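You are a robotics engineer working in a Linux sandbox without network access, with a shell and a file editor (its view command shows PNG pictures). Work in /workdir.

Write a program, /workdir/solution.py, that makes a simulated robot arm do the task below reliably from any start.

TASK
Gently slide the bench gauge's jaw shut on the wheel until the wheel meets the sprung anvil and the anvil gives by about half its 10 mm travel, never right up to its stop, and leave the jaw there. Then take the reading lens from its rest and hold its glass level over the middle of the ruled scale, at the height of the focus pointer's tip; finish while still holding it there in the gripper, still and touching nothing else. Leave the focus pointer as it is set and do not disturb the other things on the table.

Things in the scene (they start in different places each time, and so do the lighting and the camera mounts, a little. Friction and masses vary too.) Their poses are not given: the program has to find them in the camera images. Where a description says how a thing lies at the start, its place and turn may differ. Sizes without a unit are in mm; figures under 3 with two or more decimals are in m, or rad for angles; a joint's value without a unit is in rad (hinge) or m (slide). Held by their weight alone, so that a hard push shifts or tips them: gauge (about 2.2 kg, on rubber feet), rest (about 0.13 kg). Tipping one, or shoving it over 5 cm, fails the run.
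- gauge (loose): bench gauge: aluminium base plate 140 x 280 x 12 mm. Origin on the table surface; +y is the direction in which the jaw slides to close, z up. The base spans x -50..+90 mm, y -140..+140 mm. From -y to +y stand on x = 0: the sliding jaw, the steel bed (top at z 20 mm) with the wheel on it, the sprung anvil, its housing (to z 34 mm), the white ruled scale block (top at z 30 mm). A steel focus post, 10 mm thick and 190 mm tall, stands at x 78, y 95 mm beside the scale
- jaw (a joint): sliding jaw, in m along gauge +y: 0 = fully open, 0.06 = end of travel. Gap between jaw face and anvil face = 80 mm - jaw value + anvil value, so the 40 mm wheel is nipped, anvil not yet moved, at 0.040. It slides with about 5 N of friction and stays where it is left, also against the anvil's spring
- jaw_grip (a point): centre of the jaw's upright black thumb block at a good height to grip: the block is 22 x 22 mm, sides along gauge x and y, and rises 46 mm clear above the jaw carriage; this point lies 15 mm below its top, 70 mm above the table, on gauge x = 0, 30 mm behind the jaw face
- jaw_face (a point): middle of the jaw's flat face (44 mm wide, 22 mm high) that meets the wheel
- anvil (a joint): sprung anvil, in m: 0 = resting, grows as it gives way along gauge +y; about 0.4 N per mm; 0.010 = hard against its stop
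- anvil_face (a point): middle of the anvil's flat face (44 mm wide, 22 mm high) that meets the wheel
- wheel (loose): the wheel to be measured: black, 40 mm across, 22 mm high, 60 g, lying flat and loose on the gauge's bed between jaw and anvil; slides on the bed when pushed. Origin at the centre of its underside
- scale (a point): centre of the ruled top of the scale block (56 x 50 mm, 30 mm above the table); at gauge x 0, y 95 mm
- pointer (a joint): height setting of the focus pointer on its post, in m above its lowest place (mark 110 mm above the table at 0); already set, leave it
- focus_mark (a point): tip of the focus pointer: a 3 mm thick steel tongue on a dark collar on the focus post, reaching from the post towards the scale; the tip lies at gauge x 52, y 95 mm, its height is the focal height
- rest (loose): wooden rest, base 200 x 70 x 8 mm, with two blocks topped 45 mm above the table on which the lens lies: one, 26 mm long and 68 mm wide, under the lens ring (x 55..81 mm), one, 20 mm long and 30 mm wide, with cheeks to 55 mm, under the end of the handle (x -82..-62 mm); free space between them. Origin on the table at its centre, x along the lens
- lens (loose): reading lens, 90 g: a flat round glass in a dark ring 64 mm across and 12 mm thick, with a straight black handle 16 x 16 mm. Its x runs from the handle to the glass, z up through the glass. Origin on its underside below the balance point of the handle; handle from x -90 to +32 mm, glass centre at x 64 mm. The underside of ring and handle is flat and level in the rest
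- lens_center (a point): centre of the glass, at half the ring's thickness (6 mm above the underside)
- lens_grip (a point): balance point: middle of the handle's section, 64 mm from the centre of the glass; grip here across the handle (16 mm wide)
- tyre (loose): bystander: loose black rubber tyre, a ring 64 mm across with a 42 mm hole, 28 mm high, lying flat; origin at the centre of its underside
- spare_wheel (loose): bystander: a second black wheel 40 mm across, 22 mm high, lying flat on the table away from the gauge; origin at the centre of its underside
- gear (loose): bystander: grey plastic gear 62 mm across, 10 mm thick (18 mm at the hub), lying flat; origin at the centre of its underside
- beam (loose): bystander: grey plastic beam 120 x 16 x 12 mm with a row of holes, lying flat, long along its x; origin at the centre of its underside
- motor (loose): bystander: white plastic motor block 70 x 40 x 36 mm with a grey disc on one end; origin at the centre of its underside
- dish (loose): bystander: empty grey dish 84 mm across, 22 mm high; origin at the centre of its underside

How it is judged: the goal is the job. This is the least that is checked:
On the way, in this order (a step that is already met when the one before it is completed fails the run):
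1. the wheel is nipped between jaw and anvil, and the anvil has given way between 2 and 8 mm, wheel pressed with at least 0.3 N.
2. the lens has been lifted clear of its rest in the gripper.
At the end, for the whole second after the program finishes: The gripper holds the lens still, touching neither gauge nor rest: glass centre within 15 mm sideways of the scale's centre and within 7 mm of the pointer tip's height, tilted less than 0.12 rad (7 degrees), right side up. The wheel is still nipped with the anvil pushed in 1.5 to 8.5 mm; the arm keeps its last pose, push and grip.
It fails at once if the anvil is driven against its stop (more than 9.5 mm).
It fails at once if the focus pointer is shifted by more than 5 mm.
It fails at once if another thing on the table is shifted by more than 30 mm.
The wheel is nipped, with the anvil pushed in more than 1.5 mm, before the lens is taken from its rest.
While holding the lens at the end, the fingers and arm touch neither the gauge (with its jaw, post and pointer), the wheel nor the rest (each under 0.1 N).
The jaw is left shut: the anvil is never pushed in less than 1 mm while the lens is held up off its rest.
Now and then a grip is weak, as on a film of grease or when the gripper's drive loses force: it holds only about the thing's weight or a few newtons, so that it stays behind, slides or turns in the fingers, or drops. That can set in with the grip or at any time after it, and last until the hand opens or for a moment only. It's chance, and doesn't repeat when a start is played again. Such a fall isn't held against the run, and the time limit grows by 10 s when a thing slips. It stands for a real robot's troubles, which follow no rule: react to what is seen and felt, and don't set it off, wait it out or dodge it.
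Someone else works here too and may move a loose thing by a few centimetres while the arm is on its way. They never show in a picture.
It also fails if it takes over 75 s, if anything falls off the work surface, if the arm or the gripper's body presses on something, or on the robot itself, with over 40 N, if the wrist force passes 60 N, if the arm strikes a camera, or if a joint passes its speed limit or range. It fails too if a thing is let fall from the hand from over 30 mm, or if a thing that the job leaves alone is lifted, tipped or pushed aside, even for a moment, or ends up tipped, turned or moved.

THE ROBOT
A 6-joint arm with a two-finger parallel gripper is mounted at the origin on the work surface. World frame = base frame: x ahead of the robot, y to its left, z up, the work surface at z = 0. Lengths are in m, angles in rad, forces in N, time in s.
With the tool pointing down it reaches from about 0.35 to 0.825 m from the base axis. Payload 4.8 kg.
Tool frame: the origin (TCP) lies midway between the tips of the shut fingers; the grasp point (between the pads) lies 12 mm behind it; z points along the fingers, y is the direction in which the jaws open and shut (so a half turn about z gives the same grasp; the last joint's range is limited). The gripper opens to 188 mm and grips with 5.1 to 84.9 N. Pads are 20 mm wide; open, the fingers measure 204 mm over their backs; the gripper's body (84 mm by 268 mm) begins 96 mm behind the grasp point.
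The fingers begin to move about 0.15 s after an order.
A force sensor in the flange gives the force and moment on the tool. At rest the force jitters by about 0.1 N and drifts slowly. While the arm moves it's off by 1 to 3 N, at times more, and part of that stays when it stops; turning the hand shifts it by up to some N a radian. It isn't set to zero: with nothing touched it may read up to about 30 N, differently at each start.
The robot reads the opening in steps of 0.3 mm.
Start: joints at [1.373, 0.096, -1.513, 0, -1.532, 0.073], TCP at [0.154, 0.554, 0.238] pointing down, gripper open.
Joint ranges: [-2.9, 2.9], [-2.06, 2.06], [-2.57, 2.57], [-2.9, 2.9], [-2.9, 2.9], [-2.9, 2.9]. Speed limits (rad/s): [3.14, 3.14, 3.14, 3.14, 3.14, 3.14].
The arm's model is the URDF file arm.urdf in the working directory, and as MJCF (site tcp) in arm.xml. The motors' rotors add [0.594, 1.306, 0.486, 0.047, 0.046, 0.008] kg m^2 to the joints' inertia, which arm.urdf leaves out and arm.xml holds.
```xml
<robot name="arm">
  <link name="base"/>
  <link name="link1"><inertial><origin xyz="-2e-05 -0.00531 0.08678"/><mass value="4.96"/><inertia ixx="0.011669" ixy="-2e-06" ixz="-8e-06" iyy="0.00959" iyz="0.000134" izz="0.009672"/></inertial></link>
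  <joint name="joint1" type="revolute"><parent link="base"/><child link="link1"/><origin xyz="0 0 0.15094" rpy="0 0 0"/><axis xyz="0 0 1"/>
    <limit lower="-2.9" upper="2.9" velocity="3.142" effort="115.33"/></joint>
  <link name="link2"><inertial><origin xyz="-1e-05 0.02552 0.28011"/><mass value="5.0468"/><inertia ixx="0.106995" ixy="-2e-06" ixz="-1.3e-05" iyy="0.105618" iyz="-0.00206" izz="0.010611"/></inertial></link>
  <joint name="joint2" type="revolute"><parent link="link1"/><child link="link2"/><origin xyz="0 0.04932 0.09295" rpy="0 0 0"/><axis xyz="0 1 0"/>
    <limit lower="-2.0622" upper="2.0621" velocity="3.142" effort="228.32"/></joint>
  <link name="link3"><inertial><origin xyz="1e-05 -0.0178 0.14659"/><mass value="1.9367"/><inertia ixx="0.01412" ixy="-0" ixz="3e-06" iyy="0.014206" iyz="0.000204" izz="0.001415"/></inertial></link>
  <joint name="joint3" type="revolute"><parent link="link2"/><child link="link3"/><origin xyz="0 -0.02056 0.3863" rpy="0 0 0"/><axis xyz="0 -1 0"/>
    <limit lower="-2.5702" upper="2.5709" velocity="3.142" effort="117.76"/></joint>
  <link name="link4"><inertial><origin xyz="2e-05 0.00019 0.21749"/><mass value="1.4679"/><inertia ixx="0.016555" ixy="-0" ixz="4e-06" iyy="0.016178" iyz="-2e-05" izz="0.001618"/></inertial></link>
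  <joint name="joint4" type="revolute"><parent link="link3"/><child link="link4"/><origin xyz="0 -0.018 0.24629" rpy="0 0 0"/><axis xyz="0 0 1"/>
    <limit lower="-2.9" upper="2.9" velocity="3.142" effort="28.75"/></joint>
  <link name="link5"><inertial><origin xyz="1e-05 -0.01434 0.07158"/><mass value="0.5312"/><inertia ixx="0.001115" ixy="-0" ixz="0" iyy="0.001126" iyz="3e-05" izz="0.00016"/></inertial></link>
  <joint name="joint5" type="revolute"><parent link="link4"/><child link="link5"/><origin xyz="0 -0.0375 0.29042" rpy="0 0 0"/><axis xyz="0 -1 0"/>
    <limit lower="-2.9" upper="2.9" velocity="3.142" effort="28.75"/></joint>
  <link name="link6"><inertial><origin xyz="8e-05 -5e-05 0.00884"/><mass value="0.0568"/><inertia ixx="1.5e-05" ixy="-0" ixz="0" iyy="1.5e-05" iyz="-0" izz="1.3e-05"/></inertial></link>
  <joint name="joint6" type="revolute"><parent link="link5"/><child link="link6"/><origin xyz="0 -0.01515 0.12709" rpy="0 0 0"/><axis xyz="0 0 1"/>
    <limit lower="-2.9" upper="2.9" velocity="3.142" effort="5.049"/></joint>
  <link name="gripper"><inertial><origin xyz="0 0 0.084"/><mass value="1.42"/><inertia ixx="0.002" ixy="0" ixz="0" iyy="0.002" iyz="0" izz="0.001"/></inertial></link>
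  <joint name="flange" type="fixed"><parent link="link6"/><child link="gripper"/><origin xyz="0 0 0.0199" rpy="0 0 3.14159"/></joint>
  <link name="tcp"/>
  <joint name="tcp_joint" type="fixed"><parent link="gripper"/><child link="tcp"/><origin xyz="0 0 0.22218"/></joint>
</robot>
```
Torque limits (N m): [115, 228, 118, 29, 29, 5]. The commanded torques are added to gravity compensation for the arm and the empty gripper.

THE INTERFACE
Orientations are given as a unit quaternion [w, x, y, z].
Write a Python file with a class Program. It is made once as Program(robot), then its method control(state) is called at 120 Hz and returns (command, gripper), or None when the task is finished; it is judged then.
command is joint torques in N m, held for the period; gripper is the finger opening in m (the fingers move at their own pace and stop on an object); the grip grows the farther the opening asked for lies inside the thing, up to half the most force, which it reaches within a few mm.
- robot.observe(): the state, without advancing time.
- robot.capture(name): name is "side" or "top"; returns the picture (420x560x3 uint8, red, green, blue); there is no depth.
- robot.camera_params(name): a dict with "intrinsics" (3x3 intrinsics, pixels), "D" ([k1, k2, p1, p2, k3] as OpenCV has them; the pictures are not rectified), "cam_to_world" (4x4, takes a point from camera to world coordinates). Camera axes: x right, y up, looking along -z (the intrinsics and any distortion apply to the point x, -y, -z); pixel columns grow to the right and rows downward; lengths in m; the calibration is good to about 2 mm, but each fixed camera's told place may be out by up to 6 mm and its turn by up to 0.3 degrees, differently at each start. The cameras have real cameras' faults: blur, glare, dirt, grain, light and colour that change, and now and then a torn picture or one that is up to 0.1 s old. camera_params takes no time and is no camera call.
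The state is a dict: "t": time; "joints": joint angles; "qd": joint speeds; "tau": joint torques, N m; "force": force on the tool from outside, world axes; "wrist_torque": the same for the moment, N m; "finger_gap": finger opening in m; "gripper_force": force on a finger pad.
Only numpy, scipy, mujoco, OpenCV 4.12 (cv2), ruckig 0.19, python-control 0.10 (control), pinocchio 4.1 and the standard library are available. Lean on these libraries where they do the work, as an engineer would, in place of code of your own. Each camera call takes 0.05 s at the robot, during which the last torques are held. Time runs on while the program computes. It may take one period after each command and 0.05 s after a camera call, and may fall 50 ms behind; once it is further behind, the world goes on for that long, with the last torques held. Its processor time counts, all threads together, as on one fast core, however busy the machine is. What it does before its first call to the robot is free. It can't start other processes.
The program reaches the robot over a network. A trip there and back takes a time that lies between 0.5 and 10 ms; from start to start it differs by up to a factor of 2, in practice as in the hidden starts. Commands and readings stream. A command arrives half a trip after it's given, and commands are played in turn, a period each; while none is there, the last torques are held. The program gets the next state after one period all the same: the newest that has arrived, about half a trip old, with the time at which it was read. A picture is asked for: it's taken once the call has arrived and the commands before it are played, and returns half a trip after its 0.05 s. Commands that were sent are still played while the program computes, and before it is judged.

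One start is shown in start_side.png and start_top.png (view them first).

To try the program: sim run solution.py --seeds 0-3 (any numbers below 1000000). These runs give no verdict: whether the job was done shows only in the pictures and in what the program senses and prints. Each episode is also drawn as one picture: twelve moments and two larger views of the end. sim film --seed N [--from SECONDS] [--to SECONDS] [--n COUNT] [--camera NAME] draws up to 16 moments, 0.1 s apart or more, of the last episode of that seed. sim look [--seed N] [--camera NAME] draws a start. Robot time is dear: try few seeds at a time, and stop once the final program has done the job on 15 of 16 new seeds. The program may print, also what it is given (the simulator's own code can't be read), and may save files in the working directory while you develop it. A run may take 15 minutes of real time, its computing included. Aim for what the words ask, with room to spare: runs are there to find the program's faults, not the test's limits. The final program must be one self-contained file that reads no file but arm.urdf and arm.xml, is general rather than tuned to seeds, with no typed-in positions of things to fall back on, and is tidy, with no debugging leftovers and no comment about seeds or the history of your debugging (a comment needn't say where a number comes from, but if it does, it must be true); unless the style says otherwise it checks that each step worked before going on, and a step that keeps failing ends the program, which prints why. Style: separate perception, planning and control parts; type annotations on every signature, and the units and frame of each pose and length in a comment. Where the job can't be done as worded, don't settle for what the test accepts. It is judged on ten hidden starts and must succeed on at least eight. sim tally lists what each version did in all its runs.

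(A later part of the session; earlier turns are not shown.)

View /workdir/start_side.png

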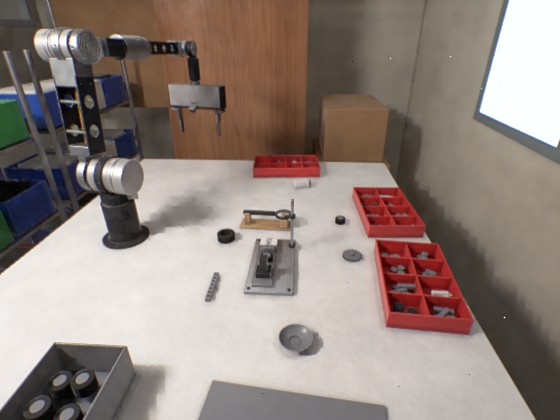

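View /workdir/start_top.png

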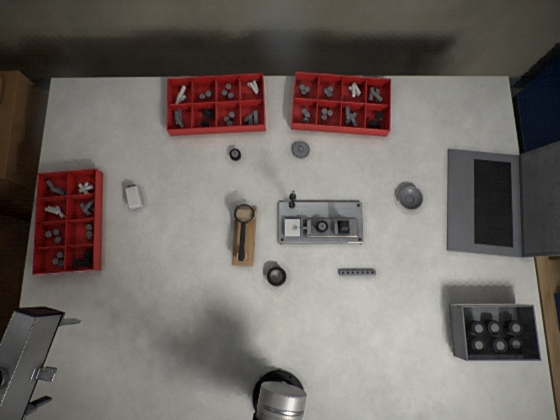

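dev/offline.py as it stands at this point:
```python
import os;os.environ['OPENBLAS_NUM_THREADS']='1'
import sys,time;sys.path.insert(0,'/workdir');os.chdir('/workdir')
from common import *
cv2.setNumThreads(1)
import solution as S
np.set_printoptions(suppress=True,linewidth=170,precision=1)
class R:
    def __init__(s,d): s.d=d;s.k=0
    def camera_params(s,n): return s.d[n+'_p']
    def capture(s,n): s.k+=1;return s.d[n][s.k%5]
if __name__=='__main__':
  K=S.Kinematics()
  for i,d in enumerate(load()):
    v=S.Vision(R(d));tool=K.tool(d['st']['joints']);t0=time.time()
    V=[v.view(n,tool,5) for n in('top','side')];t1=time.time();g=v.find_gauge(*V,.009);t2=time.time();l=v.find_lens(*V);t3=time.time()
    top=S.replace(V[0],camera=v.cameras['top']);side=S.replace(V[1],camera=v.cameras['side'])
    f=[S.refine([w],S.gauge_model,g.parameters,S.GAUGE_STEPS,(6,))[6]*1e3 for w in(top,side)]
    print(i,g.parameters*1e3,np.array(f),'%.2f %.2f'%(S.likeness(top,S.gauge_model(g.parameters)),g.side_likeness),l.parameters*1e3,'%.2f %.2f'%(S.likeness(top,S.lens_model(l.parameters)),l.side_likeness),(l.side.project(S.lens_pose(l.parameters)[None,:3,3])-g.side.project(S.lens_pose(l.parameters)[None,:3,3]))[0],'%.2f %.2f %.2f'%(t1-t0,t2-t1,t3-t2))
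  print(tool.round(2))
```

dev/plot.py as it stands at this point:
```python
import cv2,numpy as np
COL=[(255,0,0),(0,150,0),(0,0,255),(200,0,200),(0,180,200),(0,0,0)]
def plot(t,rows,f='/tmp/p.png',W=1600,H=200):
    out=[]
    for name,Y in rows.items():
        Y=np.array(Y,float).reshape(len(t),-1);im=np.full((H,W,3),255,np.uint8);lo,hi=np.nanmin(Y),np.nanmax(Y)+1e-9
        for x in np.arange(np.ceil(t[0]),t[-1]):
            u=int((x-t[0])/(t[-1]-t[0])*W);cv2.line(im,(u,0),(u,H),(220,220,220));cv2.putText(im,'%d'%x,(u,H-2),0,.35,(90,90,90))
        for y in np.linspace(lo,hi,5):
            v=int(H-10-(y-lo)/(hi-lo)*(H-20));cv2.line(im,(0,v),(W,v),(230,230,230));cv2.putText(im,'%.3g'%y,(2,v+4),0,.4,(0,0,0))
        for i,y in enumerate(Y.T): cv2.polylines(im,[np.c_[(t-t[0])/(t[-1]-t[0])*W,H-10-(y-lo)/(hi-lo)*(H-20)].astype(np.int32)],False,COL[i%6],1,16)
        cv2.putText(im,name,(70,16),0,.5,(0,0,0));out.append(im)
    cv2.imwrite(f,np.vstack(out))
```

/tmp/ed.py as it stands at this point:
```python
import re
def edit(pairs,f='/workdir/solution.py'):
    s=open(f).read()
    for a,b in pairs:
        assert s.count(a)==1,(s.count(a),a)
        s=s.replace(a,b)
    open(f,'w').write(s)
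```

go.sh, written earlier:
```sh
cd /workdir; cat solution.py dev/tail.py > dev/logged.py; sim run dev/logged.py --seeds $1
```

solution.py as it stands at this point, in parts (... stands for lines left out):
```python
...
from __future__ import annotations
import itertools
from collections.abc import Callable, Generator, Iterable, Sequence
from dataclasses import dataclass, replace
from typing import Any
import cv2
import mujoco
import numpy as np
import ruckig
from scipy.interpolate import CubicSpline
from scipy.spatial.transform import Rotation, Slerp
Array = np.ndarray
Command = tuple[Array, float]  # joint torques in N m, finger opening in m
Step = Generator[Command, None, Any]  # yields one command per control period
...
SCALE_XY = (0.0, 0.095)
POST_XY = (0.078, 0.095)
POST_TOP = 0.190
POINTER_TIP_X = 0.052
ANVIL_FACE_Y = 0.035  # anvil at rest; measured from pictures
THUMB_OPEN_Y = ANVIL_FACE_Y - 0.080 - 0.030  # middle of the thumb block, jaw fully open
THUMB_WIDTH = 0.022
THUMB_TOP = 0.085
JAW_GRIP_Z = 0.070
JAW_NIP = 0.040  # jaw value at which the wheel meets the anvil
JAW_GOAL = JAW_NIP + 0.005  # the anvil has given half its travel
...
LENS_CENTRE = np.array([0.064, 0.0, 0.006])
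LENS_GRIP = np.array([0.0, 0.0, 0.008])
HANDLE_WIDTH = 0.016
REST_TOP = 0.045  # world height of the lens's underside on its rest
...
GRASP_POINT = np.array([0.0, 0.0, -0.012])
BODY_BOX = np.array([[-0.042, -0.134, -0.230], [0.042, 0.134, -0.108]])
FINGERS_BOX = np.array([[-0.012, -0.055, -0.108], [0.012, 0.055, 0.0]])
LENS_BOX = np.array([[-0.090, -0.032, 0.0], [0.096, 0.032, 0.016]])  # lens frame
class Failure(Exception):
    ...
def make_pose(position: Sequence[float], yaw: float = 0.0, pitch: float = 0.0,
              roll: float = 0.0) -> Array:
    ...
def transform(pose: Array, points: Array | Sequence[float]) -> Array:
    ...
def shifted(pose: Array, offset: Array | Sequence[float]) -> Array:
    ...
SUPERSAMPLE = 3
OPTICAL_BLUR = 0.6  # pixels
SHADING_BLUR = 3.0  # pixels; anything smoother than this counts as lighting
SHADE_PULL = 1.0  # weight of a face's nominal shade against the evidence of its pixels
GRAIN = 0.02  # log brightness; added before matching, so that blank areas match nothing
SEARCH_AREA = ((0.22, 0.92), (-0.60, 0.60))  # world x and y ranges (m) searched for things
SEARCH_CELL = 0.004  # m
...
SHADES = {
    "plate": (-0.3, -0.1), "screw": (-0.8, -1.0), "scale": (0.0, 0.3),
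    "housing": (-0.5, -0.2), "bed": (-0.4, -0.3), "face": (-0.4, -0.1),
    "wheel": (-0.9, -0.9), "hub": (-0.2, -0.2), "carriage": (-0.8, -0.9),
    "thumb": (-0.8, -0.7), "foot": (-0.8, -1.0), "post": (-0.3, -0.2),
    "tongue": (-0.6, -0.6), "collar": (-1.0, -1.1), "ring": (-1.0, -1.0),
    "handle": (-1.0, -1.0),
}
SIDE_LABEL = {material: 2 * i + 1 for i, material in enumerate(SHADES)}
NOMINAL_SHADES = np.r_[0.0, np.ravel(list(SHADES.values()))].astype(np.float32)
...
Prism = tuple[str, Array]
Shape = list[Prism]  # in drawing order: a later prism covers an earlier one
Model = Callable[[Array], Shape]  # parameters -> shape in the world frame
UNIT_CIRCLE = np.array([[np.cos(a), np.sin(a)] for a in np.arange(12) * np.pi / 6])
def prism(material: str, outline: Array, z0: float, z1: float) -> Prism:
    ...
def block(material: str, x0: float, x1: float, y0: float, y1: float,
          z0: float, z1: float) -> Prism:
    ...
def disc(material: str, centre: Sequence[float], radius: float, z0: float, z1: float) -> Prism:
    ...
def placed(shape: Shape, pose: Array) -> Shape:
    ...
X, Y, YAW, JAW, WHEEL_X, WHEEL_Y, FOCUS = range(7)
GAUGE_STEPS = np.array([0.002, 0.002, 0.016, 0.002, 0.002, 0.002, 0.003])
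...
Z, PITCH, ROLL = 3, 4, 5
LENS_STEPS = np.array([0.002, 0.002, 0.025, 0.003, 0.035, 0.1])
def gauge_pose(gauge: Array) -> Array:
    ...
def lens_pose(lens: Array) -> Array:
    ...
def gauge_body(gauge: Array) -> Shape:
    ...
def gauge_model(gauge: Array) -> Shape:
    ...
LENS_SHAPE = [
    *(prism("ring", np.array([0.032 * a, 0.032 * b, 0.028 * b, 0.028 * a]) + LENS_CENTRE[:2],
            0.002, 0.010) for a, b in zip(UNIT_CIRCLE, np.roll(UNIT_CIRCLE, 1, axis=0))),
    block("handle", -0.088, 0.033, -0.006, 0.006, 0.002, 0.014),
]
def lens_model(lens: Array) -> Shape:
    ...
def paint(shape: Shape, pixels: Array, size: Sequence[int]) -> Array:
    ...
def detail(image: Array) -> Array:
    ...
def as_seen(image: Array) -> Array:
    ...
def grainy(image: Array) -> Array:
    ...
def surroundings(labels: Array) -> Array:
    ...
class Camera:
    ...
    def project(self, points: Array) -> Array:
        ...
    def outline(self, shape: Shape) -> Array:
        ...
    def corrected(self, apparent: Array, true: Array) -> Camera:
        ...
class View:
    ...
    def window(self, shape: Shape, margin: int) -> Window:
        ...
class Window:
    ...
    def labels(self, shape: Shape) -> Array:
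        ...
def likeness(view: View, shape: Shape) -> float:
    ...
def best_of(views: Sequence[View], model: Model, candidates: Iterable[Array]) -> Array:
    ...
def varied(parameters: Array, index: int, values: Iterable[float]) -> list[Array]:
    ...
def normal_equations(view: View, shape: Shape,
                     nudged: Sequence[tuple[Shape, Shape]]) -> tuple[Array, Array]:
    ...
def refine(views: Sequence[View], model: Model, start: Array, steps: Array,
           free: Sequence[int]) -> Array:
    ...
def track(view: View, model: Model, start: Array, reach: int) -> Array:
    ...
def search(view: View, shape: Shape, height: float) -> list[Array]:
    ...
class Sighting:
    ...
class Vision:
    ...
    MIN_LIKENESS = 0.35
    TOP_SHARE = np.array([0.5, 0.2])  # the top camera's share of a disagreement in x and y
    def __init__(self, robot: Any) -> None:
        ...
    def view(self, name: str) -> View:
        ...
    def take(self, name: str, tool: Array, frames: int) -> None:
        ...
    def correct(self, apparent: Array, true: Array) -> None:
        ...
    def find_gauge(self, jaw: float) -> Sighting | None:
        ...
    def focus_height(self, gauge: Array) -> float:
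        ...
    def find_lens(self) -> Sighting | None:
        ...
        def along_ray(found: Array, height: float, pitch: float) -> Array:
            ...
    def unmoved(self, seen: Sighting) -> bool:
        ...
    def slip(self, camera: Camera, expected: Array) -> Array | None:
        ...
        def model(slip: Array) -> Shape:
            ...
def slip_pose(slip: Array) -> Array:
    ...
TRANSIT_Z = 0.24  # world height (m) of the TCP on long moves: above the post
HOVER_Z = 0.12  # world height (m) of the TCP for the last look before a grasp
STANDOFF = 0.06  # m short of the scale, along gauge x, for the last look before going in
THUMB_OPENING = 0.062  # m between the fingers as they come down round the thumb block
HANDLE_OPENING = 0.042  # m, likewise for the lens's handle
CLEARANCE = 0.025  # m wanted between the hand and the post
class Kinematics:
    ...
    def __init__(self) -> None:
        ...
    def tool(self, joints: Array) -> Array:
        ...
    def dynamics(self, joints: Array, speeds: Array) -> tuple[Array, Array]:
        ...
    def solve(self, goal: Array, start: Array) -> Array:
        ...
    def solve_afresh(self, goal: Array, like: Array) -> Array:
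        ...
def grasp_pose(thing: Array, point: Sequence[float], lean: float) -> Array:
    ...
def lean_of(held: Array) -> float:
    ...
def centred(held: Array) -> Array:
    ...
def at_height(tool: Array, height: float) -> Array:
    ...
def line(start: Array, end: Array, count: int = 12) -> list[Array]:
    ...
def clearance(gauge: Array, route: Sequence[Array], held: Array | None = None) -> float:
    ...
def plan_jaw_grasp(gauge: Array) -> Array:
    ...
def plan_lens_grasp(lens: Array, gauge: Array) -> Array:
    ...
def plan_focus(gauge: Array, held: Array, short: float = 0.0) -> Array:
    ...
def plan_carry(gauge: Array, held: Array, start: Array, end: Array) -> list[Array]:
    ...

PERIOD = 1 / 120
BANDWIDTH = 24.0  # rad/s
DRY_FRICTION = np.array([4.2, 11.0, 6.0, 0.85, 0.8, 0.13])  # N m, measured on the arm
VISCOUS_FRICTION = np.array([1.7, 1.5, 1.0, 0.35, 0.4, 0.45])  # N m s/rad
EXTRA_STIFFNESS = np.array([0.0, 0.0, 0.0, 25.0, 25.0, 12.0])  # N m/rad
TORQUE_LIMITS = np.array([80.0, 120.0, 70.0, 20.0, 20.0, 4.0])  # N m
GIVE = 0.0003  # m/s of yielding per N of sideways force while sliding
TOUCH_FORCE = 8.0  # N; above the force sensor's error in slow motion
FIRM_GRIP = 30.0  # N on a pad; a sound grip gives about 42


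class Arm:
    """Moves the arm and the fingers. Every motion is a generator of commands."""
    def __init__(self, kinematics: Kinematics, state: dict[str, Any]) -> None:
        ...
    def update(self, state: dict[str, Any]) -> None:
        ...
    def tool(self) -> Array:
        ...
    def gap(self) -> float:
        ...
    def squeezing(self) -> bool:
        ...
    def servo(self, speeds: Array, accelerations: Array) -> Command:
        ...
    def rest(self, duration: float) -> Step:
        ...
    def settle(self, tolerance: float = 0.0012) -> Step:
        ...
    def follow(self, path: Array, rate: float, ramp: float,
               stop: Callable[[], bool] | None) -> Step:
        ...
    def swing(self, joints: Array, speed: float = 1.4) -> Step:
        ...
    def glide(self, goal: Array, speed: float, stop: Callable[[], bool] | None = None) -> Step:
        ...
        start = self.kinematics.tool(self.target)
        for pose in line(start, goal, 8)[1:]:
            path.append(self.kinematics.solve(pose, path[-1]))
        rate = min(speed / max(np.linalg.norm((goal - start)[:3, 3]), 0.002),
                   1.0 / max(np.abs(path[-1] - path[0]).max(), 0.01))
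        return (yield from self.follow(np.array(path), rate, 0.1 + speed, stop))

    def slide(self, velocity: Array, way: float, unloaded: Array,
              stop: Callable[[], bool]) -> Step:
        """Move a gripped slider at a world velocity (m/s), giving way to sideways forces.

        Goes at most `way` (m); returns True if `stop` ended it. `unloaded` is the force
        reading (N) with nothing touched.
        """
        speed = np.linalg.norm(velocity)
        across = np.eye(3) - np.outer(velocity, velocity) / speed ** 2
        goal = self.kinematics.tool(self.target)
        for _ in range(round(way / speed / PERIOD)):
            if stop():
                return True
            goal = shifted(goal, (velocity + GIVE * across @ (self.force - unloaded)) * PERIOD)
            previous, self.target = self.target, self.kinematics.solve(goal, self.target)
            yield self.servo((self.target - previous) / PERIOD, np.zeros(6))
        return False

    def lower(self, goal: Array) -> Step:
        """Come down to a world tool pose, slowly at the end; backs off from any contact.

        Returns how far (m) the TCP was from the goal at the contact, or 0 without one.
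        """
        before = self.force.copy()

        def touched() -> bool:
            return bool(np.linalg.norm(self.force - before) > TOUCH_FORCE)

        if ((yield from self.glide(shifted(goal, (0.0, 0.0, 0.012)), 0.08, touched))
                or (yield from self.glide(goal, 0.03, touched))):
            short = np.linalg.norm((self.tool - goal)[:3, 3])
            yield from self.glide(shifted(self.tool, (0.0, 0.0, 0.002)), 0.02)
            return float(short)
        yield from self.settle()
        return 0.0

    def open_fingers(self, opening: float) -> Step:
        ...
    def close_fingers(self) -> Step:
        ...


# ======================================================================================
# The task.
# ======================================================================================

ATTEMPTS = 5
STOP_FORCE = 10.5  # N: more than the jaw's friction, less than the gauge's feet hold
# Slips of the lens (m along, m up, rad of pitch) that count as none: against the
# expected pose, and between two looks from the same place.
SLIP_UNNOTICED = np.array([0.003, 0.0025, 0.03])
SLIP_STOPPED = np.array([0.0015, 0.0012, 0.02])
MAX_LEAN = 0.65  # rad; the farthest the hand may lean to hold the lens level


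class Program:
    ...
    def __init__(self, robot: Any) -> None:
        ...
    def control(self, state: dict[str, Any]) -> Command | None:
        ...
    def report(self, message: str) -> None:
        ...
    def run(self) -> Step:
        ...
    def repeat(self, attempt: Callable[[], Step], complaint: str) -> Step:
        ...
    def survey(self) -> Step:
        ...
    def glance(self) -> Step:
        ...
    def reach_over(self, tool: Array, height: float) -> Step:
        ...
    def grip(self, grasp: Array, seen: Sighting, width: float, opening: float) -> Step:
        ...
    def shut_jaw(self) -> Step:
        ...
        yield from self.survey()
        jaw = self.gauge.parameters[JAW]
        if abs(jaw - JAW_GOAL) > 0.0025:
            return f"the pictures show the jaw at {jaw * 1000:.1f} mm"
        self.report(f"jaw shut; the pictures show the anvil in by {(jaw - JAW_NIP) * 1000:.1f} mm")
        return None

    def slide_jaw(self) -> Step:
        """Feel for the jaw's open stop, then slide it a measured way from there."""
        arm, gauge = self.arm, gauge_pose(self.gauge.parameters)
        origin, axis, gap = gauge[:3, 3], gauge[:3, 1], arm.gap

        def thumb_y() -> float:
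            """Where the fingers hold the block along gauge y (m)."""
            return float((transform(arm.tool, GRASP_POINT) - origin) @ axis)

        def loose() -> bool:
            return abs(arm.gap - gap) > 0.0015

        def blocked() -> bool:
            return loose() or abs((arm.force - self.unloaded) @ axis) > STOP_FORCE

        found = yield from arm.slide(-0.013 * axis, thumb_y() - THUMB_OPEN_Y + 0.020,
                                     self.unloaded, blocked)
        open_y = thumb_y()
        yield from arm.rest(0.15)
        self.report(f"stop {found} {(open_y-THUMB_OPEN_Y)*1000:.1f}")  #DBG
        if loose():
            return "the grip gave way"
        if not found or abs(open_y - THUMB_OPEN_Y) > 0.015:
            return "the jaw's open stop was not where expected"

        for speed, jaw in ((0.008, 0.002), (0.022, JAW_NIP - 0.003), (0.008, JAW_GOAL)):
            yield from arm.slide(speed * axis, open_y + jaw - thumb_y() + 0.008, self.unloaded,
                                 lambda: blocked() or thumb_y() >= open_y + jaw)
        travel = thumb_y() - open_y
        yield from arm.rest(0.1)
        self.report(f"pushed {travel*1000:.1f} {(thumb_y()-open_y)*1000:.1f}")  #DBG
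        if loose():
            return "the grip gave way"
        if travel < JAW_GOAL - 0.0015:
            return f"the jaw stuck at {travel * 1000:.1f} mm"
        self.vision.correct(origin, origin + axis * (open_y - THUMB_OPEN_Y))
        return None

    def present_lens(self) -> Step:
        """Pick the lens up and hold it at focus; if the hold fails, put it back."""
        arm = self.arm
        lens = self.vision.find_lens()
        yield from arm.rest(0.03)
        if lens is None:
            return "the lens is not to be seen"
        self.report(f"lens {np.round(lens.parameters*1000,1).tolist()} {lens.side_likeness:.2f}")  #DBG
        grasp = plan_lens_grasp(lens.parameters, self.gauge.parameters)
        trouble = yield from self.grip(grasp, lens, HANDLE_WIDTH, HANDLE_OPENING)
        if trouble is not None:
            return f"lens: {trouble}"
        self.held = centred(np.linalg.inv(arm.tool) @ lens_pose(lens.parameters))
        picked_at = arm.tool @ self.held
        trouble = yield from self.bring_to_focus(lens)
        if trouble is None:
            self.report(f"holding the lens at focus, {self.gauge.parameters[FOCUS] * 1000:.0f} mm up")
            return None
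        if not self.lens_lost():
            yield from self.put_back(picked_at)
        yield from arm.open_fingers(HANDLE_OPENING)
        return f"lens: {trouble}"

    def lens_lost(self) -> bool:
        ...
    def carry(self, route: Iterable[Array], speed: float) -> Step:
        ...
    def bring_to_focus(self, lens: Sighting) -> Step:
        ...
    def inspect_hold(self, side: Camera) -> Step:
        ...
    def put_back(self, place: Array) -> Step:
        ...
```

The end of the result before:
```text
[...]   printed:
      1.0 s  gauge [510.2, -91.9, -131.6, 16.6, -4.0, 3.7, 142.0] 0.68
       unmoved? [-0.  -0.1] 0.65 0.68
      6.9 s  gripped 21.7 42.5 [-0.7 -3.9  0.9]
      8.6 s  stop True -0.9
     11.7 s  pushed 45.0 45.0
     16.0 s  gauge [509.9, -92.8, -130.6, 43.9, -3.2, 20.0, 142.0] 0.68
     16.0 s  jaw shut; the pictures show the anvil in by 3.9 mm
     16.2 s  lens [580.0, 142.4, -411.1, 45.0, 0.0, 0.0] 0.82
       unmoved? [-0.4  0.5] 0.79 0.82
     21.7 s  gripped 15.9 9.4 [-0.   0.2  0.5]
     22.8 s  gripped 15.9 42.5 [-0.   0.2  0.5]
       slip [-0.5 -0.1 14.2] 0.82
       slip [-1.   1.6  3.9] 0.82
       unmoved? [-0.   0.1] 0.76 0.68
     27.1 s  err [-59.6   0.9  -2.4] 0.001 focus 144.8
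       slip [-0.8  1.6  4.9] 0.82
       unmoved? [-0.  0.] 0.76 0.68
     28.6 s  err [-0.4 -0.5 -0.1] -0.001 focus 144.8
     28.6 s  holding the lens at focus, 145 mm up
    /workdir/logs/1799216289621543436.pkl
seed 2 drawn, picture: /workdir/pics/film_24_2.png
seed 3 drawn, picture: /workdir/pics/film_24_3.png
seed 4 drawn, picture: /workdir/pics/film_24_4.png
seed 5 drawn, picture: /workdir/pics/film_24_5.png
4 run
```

```bash
cd /workdir/dev; cat > pf.py <<'E'
from offline import *;from plot import plot
K=S.Kinematics();ims=[]
for f in sys.argv[1:]:
    L=pickle.load(open(f,'rb'))['log'];g=lambda k:np.array([l[k] for l in L])
    gf=g('gripper_force');i=np.argmax(gf>30);j=i+np.argmax(gf[i:]<1);i0=np.flatnonzero(g('op')[:i]>=.0619)[-1];L=L[i0-10:j+40]
    T=np.array([K.tool(q) for q in g('joints')]);ax=-T[0,:3,1];F=g('force')-g('force')[:10].mean(0);M=g('wrist_torque')-g('wrist_torque')[:10].mean(0)
    y=(T[:,:3,3]-T[0,:3,3])@ax*1e3
    plot(g('t'),dict(F=np.c_[F@ax,F[:,2],F@np.cross(ax,[0,0,1]),M@T[0,:3,0]/.21,y/5]),H=400);ims.append(cv2.imread('/tmp/p.png'))
cv2.imwrite('/tmp/p.png',np.vstack(ims))
E
cd ../logs; python ../dev/pf.py $PWD/{1799216324013494944,1799216319689871050,1799216286678670462,1799216289621543436}.pkl
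```

View /tmp/p.png

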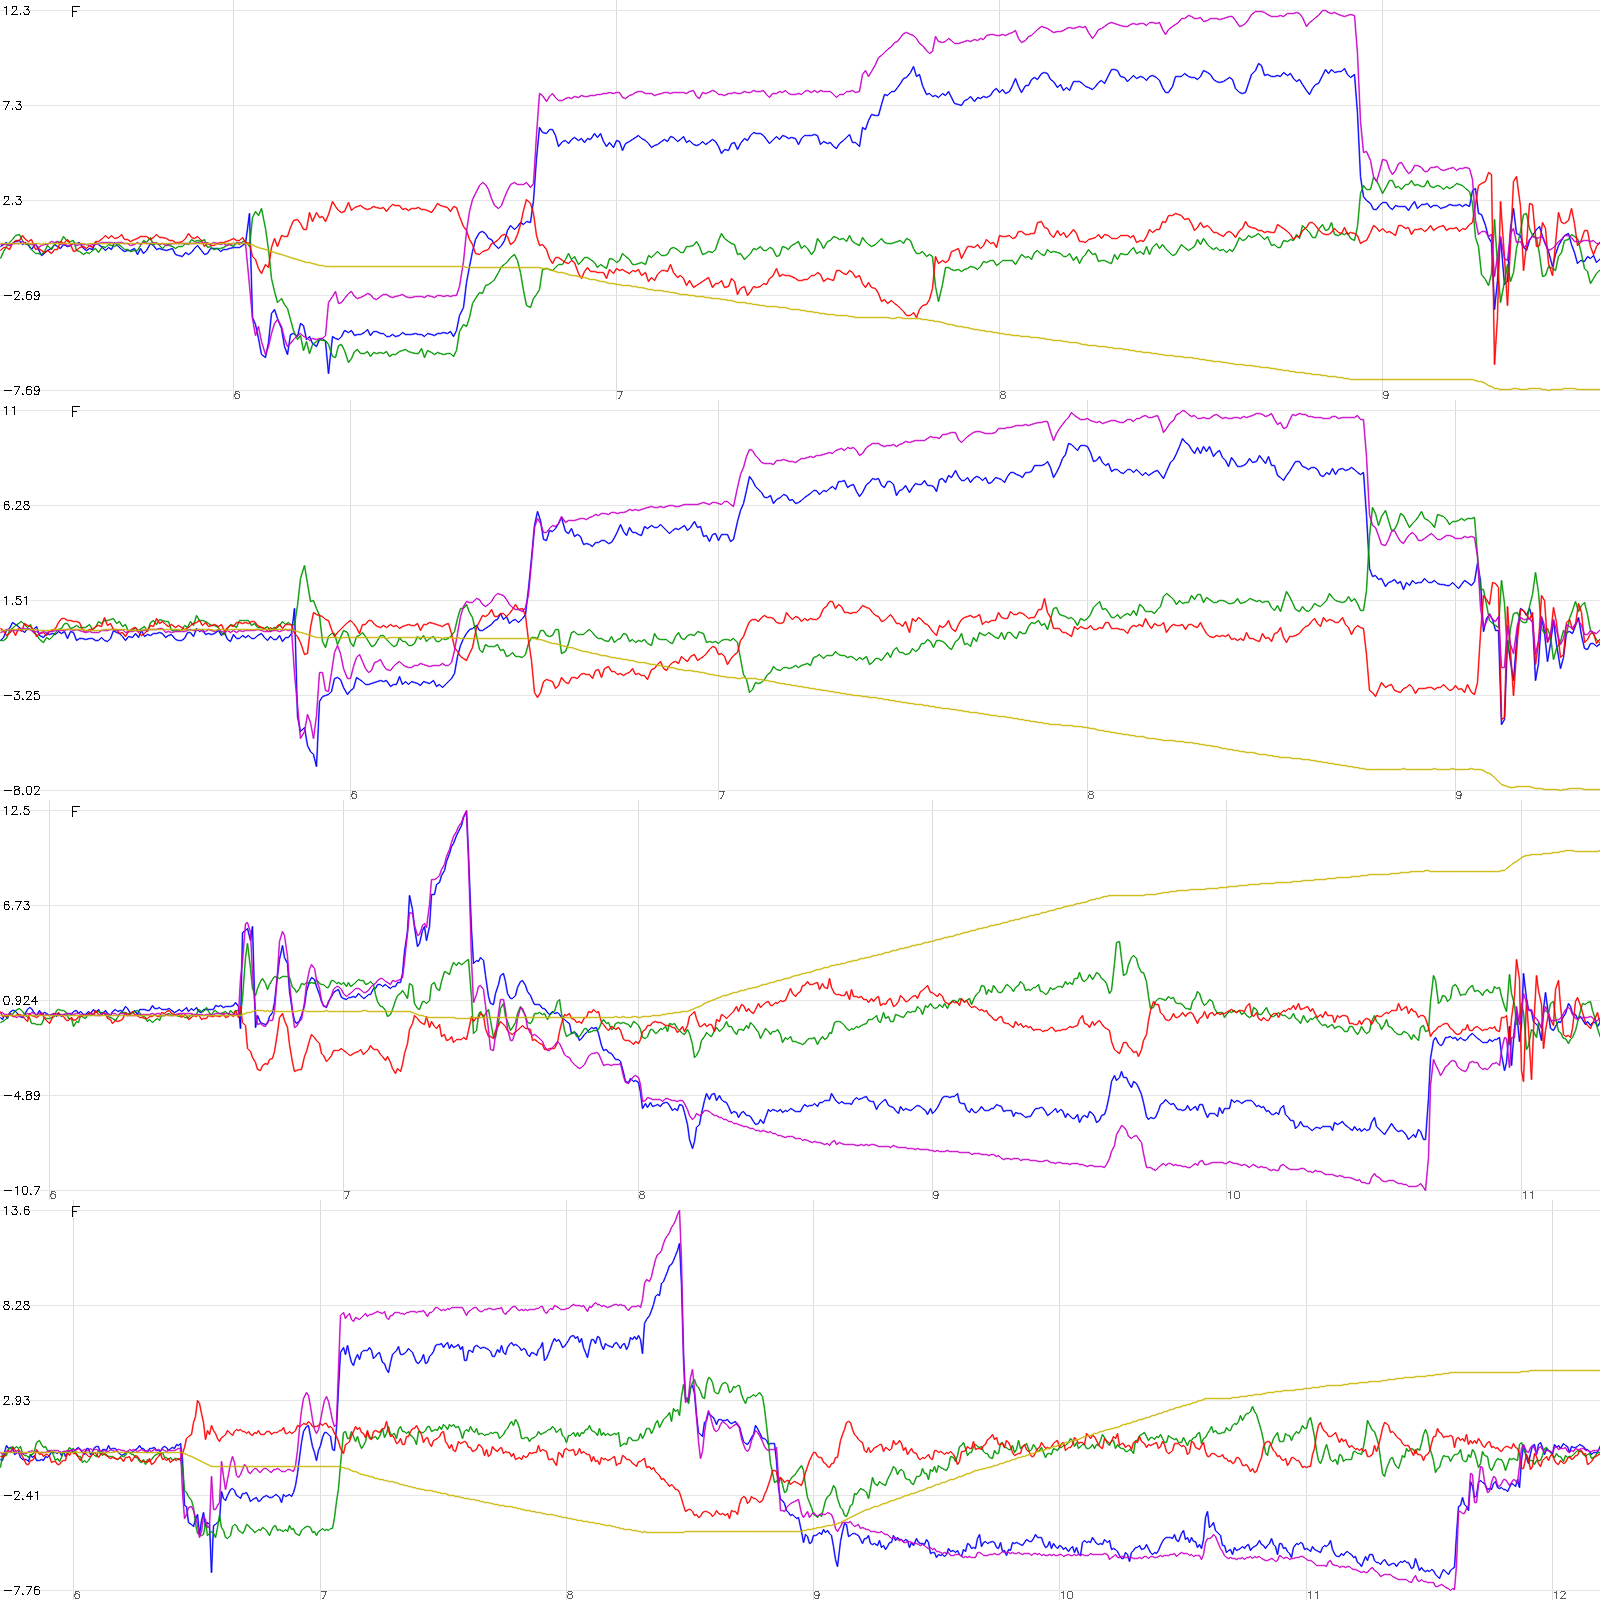

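```bash
cd /workdir; cat > /tmp/e4.py <<'E'
from ed import edit
s=open('/workdir/solution.py').read()
i=s.index('    def slide(self');j=s.index('    def lower(')
s=s[:i]+'''    def slide(self, axis: Array, speed: float, duration: float, wanted: Array,
              stop: Callable[[], bool]) -> Step:
        """Move a gripped slider along a world axis at a speed (m/s); True if `stop` ended it.

        Across the axis the hand gives way until the force reading is `wanted` (N, world axes).
        """
        across = np.eye(3) - np.outer(axis, axis)
        goal = self.kinematics.tool(self.target)
        for _ in range(round(duration / PERIOD)):
            if stop():
                return True
            goal = shifted(goal, (speed * axis + GIVE * across @ (self.force - wanted)) * PERIOD)
            previous, self.target = self.target, self.kinematics.solve(goal, self.target)
            yield self.servo((self.target - previous) / PERIOD, np.zeros(6))
        return False

'''+s[j:]
i=s.index('    def slide_jaw(self');j=s.index('    def present_lens(')
s=s[:i]+'''    def slide_jaw(self) -> Step:
        """Feel for the jaw's open stop, then slide it a measured way from there.

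        The hand presses down meanwhile: on its weight alone the gauge can slide as easily
        as the jaw does against the anvil's spring.
        """
        arm, gauge = self.arm, gauge_pose(self.gauge.parameters)
        origin, axis, gap, height = gauge[:3, 3], gauge[:3, 1], arm.gap, arm.tool[2, 3]
        pressing = self.unloaded + (0.0, 0.0, STEADYING_FORCE)

        def thumb_y() -> float:
            """Where the fingers hold the block along gauge y (m)."""
            return float((transform(arm.tool, GRASP_POINT) - origin) @ axis)

        def loose() -> bool:
            """Whether the fingers have been forced apart or have slid down the block."""
            return abs(arm.gap - gap) > 0.0015 or arm.tool[2, 3] < height - 0.005

        def blocked() -> bool:
            return loose() or abs((arm.force - self.unloaded) @ axis) > STOP_FORCE

        yield from arm.slide(axis, 0.0, 1.2, pressing,
                             lambda: loose() or arm.force[2] > pressing[2] - 4.0)
        way = thumb_y() - THUMB_OPEN_Y + CAMERA_ERROR + 0.004
        found = yield from arm.slide(axis, -0.012, way / 0.012, pressing, blocked)
        open_y = thumb_y()
        self.report(f"stop {found} {(open_y-THUMB_OPEN_Y)*1000:.1f} sink {(arm.tool[2,3]-height)*1000:.1f}")  #DBG
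        if loose():
            return "the grip gave way"
        if not found or abs(open_y - THUMB_OPEN_Y) > CAMERA_ERROR:
            return "the jaw's open stop was not where expected"

        yield from arm.slide(axis, 0.015, 0.25, pressing, loose)
        for speed, jaw in ((0.022, JAW_NIP - 0.004), (0.008, JAW_GOAL)):
            yield from arm.slide(axis, speed, (open_y + jaw - thumb_y() + 0.008) / speed, pressing,
                                 lambda: loose() or thumb_y() >= open_y + jaw
                                 or (self.unloaded - arm.force) @ axis > JAM_FORCE)
        travel = thumb_y() - open_y
        if loose():
            return "the grip gave way"
        yield from arm.rest(0.1)
        yield from arm.slide(axis, 0.0, 0.6, self.unloaded,
                             lambda: arm.force[2] < self.unloaded[2] + 4.0)
        self.report(f"pushed {travel*1000:.1f} {(thumb_y()-open_y)*1000:.1f}")  #DBG
        if travel < JAW_GOAL - 0.0015:
            return f"the jaw stuck at {travel * 1000:.1f} mm"
        self.vision.correct(origin, origin + axis * (open_y - THUMB_OPEN_Y))
        return None

'''+s[j:]
open('/workdir/solution.py','w').write(s)
edit([("STOP_FORCE = 10.5  # N: more than the jaw's friction, less than the gauge's feet hold\n",
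"""STEADYING_FORCE = 18.0  # N downwards on the thumb block while the jaw slides
STOP_FORCE = 8.8  # N; more than the jaw's friction, less than the steadied gauge's feet hold
JAM_FORCE = 11.0  # N; more than the jaw's friction and the anvil's spring together
CAMERA_ERROR = 0.014  # m; the most by which a place seen and a place felt may differ
"""),("GIVE = 0.0003","GIVE = 0.0004")])
E
PYTHONPATH=/tmp python /tmp/e4.py; bash dev/go.sh 2,4,6,7 | tee /tmp/o.txt; python dev/pf.py $(grep -o '/workdir/logs.*' /tmp/o.txt)
```

View /tmp/p.png

```text
seed 2: ran (30.57 s, 0.84 s of it while the program computed)
  peaks (forces smoothed over 0.04 s; joint_speed as a share of its limit): {'wrist_N': 20.36, 'joint_speed': 0.47}
  printed:
      0.9 s  gauge [489.0, 107.5, -237.3, 11.0, -5.5, 3.5, 139.0] 0.65
       unmoved? [-0.1 -0.4] 0.63 0.65
      6.5 s  gripped 21.7 42.5 [-1.5 -5.5  0.8]
      8.3 s  stop True -3.1 sink -0.4
     11.5 s  pushed 45.0 45.0
     15.5 s  gauge [488.6, 104.1, -230.7, 44.6, -5.7, 19.8, 138.5] 0.64
     15.5 s  jaw shut; the pictures show the anvil in by 4.6 mm
     15.7 s  lens [605.9, -278.8, -903.6, 45.0, 0.0, 0.0] 0.74
       unmoved? [-0.2 -0.2] 0.73 0.74
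     21.7 s  gripped 15.9 42.4 [0.2 0.2 0.6]
       slip [ 2.   3.1 -9.2] 0.9
     22.6 s  the lens lies 3.1 mm higher and -0.01 rad more nose-down in the hand than expected
       slip [0.  0.2 1.6] 0.91
       slip [-1.4 -4.4  1.2] 0.95
     27.3 s  the lens lies -4.4 mm higher and 0.00 rad more nose-down in the hand than expected
       slip [-0.2 -0.   1.4] 0.94
       unmoved? [-0.  -0.4] 0.61 0.64
     27.8 s  err [-61.7  -1.1  -4.3] -0.002 focus 138.0
       slip [-0.2  0.3 -0.9] 0.93
       unmoved? [-0.1 -0.3] 0.61 0.64
     29.2 s  err [-1.2  2.  -0.1] 0.000 focus 138.0
     29.2 s  holding the lens at focus, 138 mm up
    /workdir/logs/1799216444057973895.pkl
seed 4: ran (31.49 s, 0.72 s of it while the program computed)
  peaks (forces smoothed over 0.04 s; joint_speed as a share of its limit): {'wrist_N': 18.58, 'joint_speed': 0.45}
  printed:
      0.8 s  gauge [564.8, 251.1, -254.0, 9.4, -0.8, 3.3, 154.8] 0.57
       unmoved? [0.  1.1] 0.6 0.57
      6.3 s  gripped 21.7 42.5 [-0.6 -1.7  0.6]
      7.9 s  stop True 2.4 sink -0.4
     11.4 s  pushed 45.0 45.1
     15.1 s  gauge [565.5, 253.2, -253.4, 44.3, -0.3, 19.7, 154.7] 0.57
     15.1 s  jaw shut; the pictures show the anvil in by 4.3 mm
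     15.3 s  lens [516.3, -227.9, -489.0, 45.0, 0.0, 0.0] 0.87
       unmoved? [ 0.1 -0.1] 0.86 0.87
     21.2 s  gripped 15.9 42.4 [0.4 0.1 0.6]
       slip [ 0.4  0.7 28.1] 0.9
       slip [ 3.5  3.5 11.9] 0.53
     26.6 s  the lens lies 3.5 mm higher and 0.01 rad more nose-down in the hand than expected
       slip [-0.1 -0.3 -1.6] 0.56
       unmoved? [-0.1  1.3] 0.6 0.57
     27.2 s  err [-57.7   0.6   2.5] -0.012 focus 154.9
       slip [  0.3  -2.7 -52. ] 0.59
     28.8 s  the lens lies -2.7 mm higher and -0.05 rad more nose-down in the hand than expected
       slip [ 1.5 -1.   3.1] 0.6
       unmoved? [-0.2  2.1] 0.61 0.57
     29.3 s  err [-0.7 -0.2  0.6] 0.051 focus 154.9
       slip [  0.3  -1.6 -20.5] 0.52
       unmoved? [-0.   1.5] 0.6 0.57
     30.1 s  err [-1.5  1.2 -0.1] -0.001 focus 154.9
     30.1 s  holding the lens at focus, 155 mm up
    /workdir/logs/1799216444363747821.pkl
seed 6: ran (28.04 s, 0.93 s of it while the program computed)
  peaks (forces smoothed over 0.04 s; joint_speed as a share of its limit): {'wrist_N': 22.12, 'joint_speed': 0.46}
  printed:
      0.9 s  gauge [557.7, 67.5, -68.5, 1.3, 4.1, -2.3, 113.7] 0.69
       unmoved? [-0.3  0.3] 0.71 0.69
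      6.6 s  gripped 21.7 42.5 [-0.1 -3.   0.6]
      7.6 s  stop True 0.5 sink -0.5
     10.7 s  pushed 45.0 44.9
     14.8 s  gauge [557.9, 67.7, -67.0, 44.4, 4.1, 19.3, 113.8] 0.71
     14.8 s  jaw shut; the pictures show the anvil in by 4.4 mm
     15.0 s  lens [548.1, -200.7, -253.2, 45.0, 0.0, 0.0] 0.87
       unmoved? [-0.   0.1] 0.87 0.87
     20.9 s  gripped 15.9 42.4 [0.2 0.1 0.6]
       slip [ 0.   0.4 -3.4] 0.92
       slip [-1.4 -0.3  3.2] 0.96
       unmoved? [ 0.1 -0.2] 0.71 0.71
     25.2 s  err [-60.3  -0.8   0.4] 0.000 focus 113.1
       slip [-1.7 -0.   2.4] 0.96
       unmoved? [-0.  0.] 0.72 0.71
     26.7 s  err [-1.2  2.5  0. ] -0.000 focus 113.1
     26.7 s  holding the lens at focus, 113 mm up
    /workdir/logs/1799216441245618638.pkl
seed 7: ran (27.94 s, 0.96 s of it while the program computed)
  peaks (forces smoothed over 0.04 s; joint_speed as a share of its limit): {'wrist_N': 20.93, 'joint_speed': 0.46}
  printed:
      1.1 s  gauge [522.4, -153.6, -157.7, 6.1, -2.9, 1.6, 125.0] 0.70
       unmoved? [-0.2  0.6] 0.71 0.7
      7.1 s  gripped 21.7 42.5 [-0.2 -1.5  0.6]
      8.4 s  stop True 0.8 sink -0.4
     11.5 s  pushed 45.1 45.1
     15.9 s  gauge [522.5, -152.9, -156.8, 43.6, -1.9, 20.1, 125.1] 0.71
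     15.9 s  jaw shut; the pictures show the anvil in by 3.6 mm
     16.0 s  lens [548.1, 172.6, -42.0, 45.0, 0.0, 0.0] 0.88
       unmoved? [0.1 0. ] 0.88 0.88
     21.5 s  gripped 15.9 42.4 [0.1 0.2 0.6]
       slip [0.5 0.4 4.2] 0.9
       slip [ 0.1 -0.7 -4.2] 0.92
       unmoved? [-0.1  0.2] 0.75 0.71
     25.2 s  err [-59.7   0.4   0.1] 0.000 focus 125.1
       slip [-0.3 -0.3 -6.8] 0.92
       unmoved? [-0.1  0.1] 0.73 0.71
     26.6 s  err [0.  0.3 0.1] 0.001 focus 125.1
     26.6 s  holding the lens at focus, 125 mm up
    /workdir/logs/1799216443853807365.pkl
seed 2 drawn, picture: /workdir/pics/film_28_2.png
seed 4 drawn, picture: /workdir/pics/film_28_4.png
seed 6 drawn, picture: /workdir/pics/film_28_6.png
seed 7 drawn, picture: /workdir/pics/film_28_7.png
4 run
```

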